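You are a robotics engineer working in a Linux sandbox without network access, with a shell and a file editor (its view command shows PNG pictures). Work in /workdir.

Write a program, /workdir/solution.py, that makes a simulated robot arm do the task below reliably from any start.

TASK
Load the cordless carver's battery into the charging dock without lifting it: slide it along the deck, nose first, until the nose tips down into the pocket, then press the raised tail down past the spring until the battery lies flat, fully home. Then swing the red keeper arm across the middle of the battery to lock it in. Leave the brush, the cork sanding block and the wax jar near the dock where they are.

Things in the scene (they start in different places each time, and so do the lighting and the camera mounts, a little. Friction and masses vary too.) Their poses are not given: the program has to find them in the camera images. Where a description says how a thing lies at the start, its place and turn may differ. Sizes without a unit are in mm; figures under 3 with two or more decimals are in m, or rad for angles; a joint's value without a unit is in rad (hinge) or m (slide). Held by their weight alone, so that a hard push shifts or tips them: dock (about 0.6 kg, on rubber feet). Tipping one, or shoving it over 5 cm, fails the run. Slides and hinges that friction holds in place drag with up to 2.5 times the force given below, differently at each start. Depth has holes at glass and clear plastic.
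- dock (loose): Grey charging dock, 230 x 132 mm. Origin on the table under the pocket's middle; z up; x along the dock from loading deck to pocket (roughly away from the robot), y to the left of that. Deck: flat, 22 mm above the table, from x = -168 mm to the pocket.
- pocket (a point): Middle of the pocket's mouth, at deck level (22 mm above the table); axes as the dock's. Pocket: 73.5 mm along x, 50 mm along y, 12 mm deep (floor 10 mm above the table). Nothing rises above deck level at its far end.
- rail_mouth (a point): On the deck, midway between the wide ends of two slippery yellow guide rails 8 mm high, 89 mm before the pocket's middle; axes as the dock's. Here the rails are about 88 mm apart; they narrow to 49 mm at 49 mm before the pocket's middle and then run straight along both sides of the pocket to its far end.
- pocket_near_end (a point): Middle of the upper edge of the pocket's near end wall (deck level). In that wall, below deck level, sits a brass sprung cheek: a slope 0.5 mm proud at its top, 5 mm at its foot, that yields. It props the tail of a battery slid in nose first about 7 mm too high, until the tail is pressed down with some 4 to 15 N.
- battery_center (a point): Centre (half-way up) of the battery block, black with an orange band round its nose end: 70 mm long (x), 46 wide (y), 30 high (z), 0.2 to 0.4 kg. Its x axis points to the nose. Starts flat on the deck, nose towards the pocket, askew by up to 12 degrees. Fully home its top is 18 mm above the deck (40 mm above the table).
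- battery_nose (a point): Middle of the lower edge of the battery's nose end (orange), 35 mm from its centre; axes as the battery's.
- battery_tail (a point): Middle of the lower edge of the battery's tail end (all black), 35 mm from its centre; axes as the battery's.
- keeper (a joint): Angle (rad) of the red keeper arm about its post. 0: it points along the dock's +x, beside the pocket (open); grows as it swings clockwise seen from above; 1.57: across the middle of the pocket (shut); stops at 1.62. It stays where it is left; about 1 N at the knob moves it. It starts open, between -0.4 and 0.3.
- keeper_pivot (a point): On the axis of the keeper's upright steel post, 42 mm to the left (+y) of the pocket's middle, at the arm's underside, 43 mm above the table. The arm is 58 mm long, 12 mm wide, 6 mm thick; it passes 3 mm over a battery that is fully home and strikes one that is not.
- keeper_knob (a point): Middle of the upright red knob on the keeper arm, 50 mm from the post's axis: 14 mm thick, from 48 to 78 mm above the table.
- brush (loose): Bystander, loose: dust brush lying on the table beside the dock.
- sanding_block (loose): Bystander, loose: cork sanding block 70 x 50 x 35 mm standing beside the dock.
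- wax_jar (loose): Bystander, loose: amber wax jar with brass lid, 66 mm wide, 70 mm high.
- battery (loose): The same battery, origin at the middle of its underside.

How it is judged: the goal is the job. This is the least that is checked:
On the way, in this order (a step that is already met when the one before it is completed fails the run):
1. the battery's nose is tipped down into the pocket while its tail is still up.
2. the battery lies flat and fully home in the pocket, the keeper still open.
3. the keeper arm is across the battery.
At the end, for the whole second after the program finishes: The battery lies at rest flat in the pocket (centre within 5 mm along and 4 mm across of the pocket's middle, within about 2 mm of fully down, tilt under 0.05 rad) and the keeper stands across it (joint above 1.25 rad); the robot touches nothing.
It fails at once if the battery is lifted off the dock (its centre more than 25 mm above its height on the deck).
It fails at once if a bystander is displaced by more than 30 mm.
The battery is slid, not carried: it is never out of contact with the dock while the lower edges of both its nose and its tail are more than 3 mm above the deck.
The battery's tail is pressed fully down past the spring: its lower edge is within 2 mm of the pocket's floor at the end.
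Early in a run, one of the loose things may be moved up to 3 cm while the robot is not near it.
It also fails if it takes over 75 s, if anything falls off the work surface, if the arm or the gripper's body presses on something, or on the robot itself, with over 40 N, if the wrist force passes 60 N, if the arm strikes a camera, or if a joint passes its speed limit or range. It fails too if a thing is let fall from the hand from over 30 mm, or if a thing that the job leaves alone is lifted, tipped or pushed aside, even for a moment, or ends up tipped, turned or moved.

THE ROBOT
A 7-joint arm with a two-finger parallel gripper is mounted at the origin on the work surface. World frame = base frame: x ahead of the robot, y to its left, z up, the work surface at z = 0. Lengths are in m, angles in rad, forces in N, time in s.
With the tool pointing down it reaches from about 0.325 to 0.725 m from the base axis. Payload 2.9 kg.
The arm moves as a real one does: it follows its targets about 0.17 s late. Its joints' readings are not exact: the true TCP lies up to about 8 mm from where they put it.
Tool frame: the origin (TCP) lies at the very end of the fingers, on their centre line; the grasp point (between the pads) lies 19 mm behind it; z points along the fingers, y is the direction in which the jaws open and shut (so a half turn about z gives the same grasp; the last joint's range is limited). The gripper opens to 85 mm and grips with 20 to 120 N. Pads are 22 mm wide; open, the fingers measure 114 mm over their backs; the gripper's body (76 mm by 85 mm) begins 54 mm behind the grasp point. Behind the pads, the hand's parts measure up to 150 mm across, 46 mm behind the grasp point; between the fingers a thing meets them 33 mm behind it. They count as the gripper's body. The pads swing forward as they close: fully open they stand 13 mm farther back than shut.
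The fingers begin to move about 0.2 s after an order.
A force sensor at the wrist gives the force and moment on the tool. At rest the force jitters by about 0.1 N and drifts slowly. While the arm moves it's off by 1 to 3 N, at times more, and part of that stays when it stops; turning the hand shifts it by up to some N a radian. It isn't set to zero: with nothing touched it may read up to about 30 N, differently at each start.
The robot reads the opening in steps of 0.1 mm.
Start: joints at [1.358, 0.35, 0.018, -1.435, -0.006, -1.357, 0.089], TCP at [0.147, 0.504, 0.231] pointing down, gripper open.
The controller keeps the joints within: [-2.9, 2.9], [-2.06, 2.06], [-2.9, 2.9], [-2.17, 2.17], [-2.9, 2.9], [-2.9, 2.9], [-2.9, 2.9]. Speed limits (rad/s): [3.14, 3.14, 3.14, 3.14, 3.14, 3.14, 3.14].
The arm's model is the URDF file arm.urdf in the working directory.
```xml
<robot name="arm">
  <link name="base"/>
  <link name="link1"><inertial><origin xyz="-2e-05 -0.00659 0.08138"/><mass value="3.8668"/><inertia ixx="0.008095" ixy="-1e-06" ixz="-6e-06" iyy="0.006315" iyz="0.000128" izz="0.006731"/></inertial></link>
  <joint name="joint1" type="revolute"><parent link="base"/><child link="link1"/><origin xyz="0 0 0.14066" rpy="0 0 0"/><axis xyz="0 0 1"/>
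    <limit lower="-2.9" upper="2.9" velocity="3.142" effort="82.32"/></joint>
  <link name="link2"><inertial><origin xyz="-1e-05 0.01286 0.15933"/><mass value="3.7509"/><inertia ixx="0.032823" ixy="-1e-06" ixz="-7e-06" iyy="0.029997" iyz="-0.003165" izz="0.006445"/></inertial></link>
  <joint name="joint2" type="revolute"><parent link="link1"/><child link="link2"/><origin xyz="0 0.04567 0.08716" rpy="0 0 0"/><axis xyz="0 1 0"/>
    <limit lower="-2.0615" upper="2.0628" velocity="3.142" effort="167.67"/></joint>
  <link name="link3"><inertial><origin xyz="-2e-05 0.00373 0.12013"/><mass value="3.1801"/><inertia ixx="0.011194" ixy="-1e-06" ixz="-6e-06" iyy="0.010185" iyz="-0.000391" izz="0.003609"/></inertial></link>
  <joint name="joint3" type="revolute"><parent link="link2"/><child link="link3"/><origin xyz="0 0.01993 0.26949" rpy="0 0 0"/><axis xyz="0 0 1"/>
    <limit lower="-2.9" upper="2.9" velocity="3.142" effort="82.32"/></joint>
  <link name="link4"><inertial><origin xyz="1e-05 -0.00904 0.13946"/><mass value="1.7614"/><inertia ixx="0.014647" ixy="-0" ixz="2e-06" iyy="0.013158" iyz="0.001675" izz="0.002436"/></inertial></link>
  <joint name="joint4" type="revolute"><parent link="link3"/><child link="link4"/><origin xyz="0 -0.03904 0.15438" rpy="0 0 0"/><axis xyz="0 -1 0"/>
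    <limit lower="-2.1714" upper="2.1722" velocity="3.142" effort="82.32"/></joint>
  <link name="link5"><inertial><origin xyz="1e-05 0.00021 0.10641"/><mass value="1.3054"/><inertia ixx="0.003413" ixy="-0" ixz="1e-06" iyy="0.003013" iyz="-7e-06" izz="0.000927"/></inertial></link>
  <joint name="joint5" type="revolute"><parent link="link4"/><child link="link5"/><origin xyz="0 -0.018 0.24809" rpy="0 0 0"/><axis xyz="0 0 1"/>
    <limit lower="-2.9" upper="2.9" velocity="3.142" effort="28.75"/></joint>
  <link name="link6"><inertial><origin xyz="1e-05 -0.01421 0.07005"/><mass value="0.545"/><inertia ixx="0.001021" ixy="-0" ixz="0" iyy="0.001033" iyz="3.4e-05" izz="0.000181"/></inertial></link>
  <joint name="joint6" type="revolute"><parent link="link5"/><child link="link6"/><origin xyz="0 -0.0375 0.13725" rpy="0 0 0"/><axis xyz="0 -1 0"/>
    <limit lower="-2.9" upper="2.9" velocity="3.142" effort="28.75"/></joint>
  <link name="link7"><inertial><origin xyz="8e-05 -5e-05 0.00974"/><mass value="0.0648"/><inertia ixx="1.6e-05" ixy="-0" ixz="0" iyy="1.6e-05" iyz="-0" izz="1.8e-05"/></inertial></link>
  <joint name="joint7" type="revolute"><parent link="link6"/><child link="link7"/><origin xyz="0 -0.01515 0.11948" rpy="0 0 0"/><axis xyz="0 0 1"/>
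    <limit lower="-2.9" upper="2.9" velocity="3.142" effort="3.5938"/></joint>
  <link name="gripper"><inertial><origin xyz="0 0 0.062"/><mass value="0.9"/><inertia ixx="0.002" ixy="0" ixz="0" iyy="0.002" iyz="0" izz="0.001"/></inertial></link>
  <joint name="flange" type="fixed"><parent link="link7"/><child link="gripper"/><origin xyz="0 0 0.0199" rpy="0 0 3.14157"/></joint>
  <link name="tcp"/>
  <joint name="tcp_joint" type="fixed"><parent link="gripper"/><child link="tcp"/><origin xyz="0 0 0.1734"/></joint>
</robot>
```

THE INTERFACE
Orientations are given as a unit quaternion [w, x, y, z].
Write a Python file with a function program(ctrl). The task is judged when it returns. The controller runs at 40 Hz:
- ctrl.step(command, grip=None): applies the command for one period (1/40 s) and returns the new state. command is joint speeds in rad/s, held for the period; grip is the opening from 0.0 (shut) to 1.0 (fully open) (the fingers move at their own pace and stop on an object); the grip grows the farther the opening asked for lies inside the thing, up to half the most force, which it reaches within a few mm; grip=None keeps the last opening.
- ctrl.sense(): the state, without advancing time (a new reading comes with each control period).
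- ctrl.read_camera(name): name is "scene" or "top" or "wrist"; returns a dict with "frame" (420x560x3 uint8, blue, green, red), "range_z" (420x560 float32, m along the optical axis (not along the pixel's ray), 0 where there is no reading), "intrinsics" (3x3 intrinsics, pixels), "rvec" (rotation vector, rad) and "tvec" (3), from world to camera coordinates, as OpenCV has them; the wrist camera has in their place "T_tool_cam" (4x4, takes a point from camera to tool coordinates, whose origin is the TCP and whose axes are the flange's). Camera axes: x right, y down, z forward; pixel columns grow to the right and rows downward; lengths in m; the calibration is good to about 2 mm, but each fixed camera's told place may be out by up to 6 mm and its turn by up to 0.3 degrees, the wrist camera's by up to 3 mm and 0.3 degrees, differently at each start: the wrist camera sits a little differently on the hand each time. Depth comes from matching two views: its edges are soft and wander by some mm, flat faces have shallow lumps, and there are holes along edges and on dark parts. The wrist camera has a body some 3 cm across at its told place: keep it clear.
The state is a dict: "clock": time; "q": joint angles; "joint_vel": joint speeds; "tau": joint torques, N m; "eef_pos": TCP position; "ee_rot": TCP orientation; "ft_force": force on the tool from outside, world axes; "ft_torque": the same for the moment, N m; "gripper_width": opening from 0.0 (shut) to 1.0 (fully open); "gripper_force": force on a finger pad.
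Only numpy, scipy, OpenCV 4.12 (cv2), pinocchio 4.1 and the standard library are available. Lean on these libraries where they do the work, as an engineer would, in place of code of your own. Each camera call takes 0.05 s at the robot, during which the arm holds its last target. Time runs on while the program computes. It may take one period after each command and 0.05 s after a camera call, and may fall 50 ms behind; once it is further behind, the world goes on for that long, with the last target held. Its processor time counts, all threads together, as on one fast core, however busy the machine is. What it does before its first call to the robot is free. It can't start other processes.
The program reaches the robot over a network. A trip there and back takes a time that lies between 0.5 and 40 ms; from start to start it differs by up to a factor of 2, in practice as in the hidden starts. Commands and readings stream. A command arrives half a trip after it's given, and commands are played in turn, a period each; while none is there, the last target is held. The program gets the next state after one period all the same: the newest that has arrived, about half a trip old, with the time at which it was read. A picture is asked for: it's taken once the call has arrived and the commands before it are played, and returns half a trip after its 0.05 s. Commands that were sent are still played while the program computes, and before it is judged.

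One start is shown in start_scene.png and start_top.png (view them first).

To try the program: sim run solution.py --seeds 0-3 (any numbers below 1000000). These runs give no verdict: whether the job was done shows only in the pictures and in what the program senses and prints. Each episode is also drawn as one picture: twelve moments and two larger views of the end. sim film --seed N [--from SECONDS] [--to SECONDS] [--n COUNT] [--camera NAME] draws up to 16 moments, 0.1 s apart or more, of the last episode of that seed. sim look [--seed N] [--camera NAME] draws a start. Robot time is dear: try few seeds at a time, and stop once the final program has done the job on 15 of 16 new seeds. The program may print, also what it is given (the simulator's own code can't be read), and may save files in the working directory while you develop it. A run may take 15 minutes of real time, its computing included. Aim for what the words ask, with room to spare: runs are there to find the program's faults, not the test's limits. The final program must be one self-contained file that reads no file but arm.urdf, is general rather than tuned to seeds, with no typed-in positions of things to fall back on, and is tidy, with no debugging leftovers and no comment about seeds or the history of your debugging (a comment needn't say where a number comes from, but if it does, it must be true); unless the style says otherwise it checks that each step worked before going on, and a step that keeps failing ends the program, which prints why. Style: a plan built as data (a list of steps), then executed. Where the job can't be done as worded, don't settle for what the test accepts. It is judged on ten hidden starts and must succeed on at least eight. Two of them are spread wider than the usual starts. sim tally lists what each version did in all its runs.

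View /workdir/start_scene.png

View /workdir/start_top.png

```bash
cd /workdir; ls -la; sim --help; sim run --help; sim look --help; sim film --help; nproc; python -V
```

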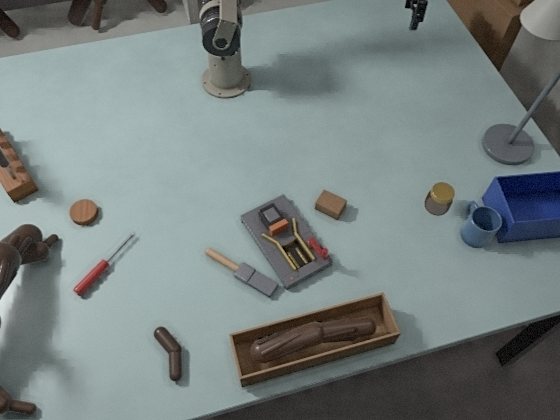

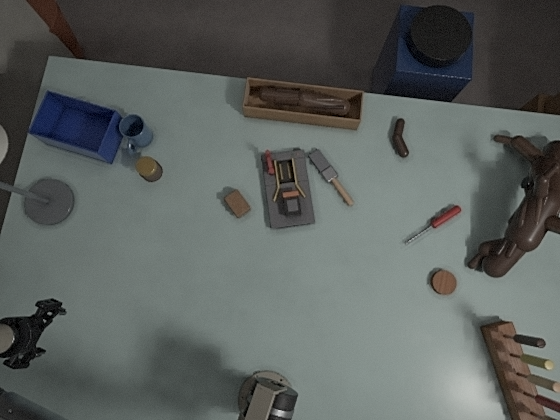

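```text
total 632
drwxr-xr-x  3 agent agent   4096 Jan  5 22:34 .
drwxr-xr-x 23 root  root    4096 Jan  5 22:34 ..
-rw-r--r--  1 agent agent   3473 Jan  1  1970 arm.urdf
drwxr-xr-x  2 agent agent   4096 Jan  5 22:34 pics
-rw-r--r--  1 agent agent 312680 Jan  1  1970 start_scene.png
-rw-r--r--  1 agent agent 315151 Jan  1  1970 start_top.png
usage: sim [-h] {run,look,film,tally} ...

positional arguments:
  {run,look,film,tally}

options:
  -h, --help            show this help message and exit
usage: sim run [-h] [--seeds SEEDS] [--film] program

positional arguments:
  program

options:
  -h, --help     show this help message and exit
  --seeds SEEDS
  --film
usage: sim look [-h] [--seed SEED] [--camera CAMERA]

options:
  -h, --help       show this help message and exit
  --seed SEED
  --camera CAMERA
usage: sim film [-h] [--seed SEED] [--from START] [--to STOP] [--n N]
                [--camera CAMERA]

options:
  -h, --help       show this help message and exit
  --seed SEED
  --from START
  --to STOP
  --n N
  --camera CAMERA
4
Python 3.13.15
```

```bash
cd /workdir; sim look --seed 1; sim look --seed 2 --camera wrist; sim look --seed 3 --camera top; sim tally; ls pics; python -c "import matplotlib; print(1)"; cat arm.urdf | head -5
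```

```text
picture: /workdir/pics/look_1.png
picture: /workdir/pics/look_2.png
picture: /workdir/pics/look_3.png
no runs yet
look_1.png
look_2.png
look_3.png
<robot name="arm">
  <link name="base"/>
  <link name="link1"><inertial><origin xyz="-2e-05 -0.00659 0.08138"/><mass value="3.8668"/><inertia ixx="0.008095" ixy="-1e-06" ixz="-6e-06" iyy="0.006315" iyz="0.000128" izz="0.006731"/></inertial></link>
  <joint name="joint1" type="revolute"><parent link="base"/><child link="link1"/><origin xyz="0 0 0.14066" rpy="0 0 0"/><axis xyz="0 0 1"/>
    <limit lower="-2.9" upper="2.9" velocity="3.142" effort="82.32"/></joint>
Traceback (most recent call last):
  File "<string>", line 1, in <module>
    import matplotlib; print(1)
    ^^^^^^^^^^^^^^^^^
ModuleNotFoundError: No module named 'matplotlib'
```

View /workdir/pics/look_1.png

View /workdir/pics/look_2.png

View /workdir/pics/look_3.png

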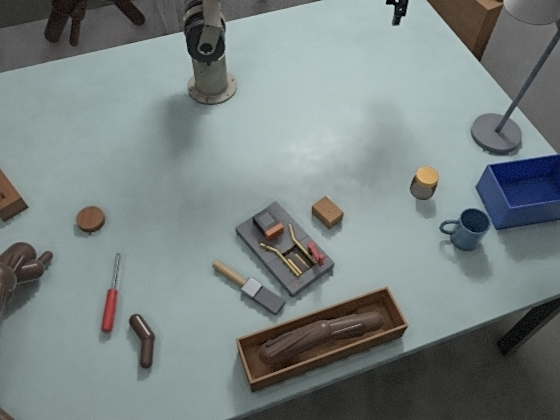

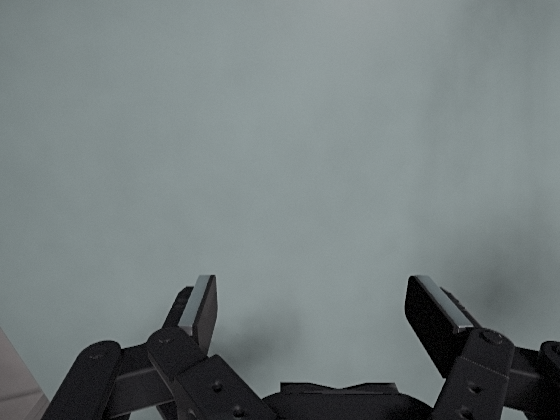

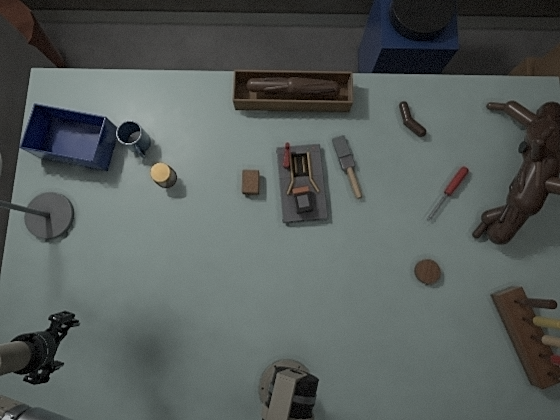

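```bash
cd /workdir; mkdir -p data; cat > probe0.py <<'E'
import pickle, time, numpy as np
def program(ctrl):
    d={n:ctrl.read_camera(n) for n in ("scene","top","wrist")}
    d['s']=ctrl.sense()
    print(d['s'])
    for n in ("scene","top","wrist"): print(n,{k:v for k,v in d[n].items() if k not in('frame','range_z')})
    pickle.dump(d,open('/workdir/data/p0_%d.pkl'%(time.time()*1000),'wb'))
E
time sim run probe0.py --seeds 0-1; ls data
```

```text
seed 0: ran (1.47 s)
  peaks (forces smoothed over 0.04 s; joint_speed as a share of its limit): {'wrist_N': 0.03, 'joint_speed': 0.0}
  printed:
    {'clock': 0.175, 'q': array([ 1.35446503e+00,  3.49723380e-01,  2.22561445e-02, -1.43469856e+00,
           -1.14425742e-03, -1.35551459e+00,  9.05982723e-02]), 'joint_vel': array([ 9.73268049e-04,  4.25968562e-04, -1.03358318e-04, -8.13066065e-05,
            8.14868882e-04, -7.07666322e-04,  9.38379364e-05]), 'tau': array([ 3.15082533e-02, -3.54823616e+01, -1.11970704e+00,  1.71917332e+01,
           -1.05735747e+00, -1.48379883e-01,  7.02913964e-02]), 'eef_pos': array([0.14532895, 0.50511106, 0.23082025]), 'ee_rot': array([-0.00299904,  0.80058432,  0.59921066, -0.00153155]), 'ft_force': array([  6.37457149,  12.12027986, -20.10896882]), 'ft_torque': array([ 0.30989114, -0.38216092, -0.13813342]), 'gripper_force': 0.0, 'gripper_width': 0.9997072599531617}
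    scene {'intrinsics': array([[529.50123185,   0.        , 276.16087262],
           [  0.        , 529.50123185, 202.66299595],
           [  0.        ,   0.        ,   1.        ]]), 'rvec': array([ 2.1331474 ,  1.54842634, -0.45441091]), 'tvec': array([-0.17677406, -0.37121628,  1.67230906])}
    top {'intrinsics': array([[407.62367243,   0.        , 279.73321279],
           [  0.        , 407.62367243, 203.84072698],
           [  0.        ,   0.        ,   1.        ]]), 'rvec': array([ 2.0816713 , -2.13525201,  0.22701403]), 'tvec': array([0.01383417, 0.53072234, 1.09599571])}
    wrist {'intrinsics': array([[329.90369052,   0.        , 271.4589648 ],
           [  0.        , 329.90369052, 208.15410198],
           [  0.        ,   0.        ,   1.        ]]), 'T_tool_cam': array([[-1.09737745e-04, -9.50300682e-01, -3.11333586e-01,
             8.00009349e-02],
           [ 9.99999987e-01, -6.73218645e-05, -1.46986164e-04,
            -1.73859053e-02],
           [ 1.18721495e-04, -3.11333598e-01,  9.50300677e-01,
            -1.41884370e-01],
           [ 0.00000000e+00,  0.00000000e+00,  0.00000000e+00,
             1.00000000e+00]])}
seed 1: ran (1.47 s)
  peaks (forces smoothed over 0.04 s; joint_speed as a share of its limit): {'wrist_N': 0.03, 'joint_speed': 0.0}
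  printed:
    {'clock': 0.1667, 'q': array([ 1.35442217e+00,  3.49725987e-01,  2.23095269e-02, -1.43467926e+00,
           -1.06839648e-03, -1.35550310e+00,  9.05696349e-02]), 'joint_vel': array([ 4.47028386e-05, -2.93556794e-04,  7.06088963e-05,  3.59704948e-04,
           -7.50819624e-04,  7.03770777e-04, -1.28196807e-04]), 'tau': array([ 4.39914928e-03, -3.54947060e+01, -1.11598311e+00,  1.71492677e+01,
           -1.14996134e+00, -8.18063240e-02,  2.80070036e-03]), 'eef_pos': array([0.14530533, 0.50512998, 0.23082061]), 'ee_rot': array([-0.00304296,  0.8005783 ,  0.59921842, -0.00155186]), 'ft_force': array([  1.71588654, -11.39315033,  -5.16798992]), 'ft_torque': array([-0.13520647,  0.03852398, -0.12963851]), 'gripper_force': 0.0, 'gripper_width': 0.9997072599531617}
    scene {'intrinsics': array([[529.50123185,   0.        , 276.16087262],
           [  0.        , 529.50123185, 202.66299595],
           [  0.        ,   0.        ,   1.        ]]), 'rvec': array([ 2.1402098 ,  1.49948415, -0.45223403]), 'tvec': array([-0.20257082, -0.36393421,  1.6486585 ])}
    top {'intrinsics': array([[407.62367243,   0.        , 279.73321279],
           [  0.        , 407.62367243, 203.84072698],
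           [  0.        ,   0.        ,   1.        ]]), 'rvec': array([ 2.05851443, -2.14416494,  0.22858908]), 'tvec': array([0.03684963, 0.52604599, 1.11614161])}
    wrist {'intrinsics': array([[329.90369052,   0.        , 271.4589648 ],
           [  0.        , 329.90369052, 208.15410198],
           [  0.        ,   0.        ,   1.        ]]), 'T_tool_cam': array([[-1.09737745e-04, -9.50300682e-01, -3.11333586e-01,
             8.00011694e-02],
           [ 9.99999987e-01, -6.73218645e-05, -1.46986164e-04,
            -1.73880789e-02],
           [ 1.18721495e-04, -3.11333598e-01,  9.50300677e-01,
            -1.41884543e-01],
           [ 0.00000000e+00,  0.00000000e+00,  0.00000000e+00,
             1.00000000e+00]])}
2 run
p0_1799188710799.pkl
p0_1799188711292.pkl

real	0m4.473s
user	0m0.033s
sys	0m0.008s
```

```bash
cd /workdir; cat > v0.py <<'E'
import pickle,glob,cv2,numpy as np
from scipy.spatial.transform import Rotation as R
rows=[]
for f in sorted(glob.glob('data/p0_*')):
    d=pickle.load(open(f,'rb'))
    print(R.from_quat(d['s']['ee_rot'],scalar_first=True).as_matrix().round(2))
    row=[]
    for n in('top','scene'):
        c=d[n];K=c['intrinsics'];Rm=cv2.Rodrigues(c['rvec'])[0];o=-Rm.T@c['tvec'];print(n,o)
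        v,u=np.mgrid[:420,:560];z=c['range_z']
        P=np.stack([(u-K[0,2])/K[0,0]*z,(v-K[1,2])/K[1,1]*z,z],-1)@Rm+o
        p=K@(Rm@np.array([.55,0,0])+c['tvec']);p=(p[:2]/p[2]).astype(int)
        sl=np.s_[p[1]-65:p[1]+65,p[0]-65:p[0]+65]
        h=cv2.applyColorMap(np.clip((P[...,2]+.01)/.08*255,0,255).astype('u1'),cv2.COLORMAP_JET);h[z==0]=0
        row+= [cv2.resize(x[sl],None,fx=3.5,fy=3.5,interpolation=cv2.INTER_CUBIC) for x in(c['frame'],h)]
    rows.append(np.hstack(row))
cv2.imwrite('pics/v.png',np.vstack(rows))
E
python v0.py
```

View /workdir/pics/v.png

```text
[[ 0.28  0.96 -0.01]
 [ 0.96 -0.28  0.  ]
 [ 0.   -0.01 -1.  ]]
top [0.26848694 0.01452953 1.20480622]
scene [ 1.21840368 -0.23828263  1.16201194]
[[ 0.28  0.96 -0.01]
 [ 0.96 -0.28  0.  ]
 [ 0.   -0.01 -1.  ]]
top [0.28599296 0.00395698 1.18374683]
scene [ 1.21561026 -0.21686886  1.20038651]
```

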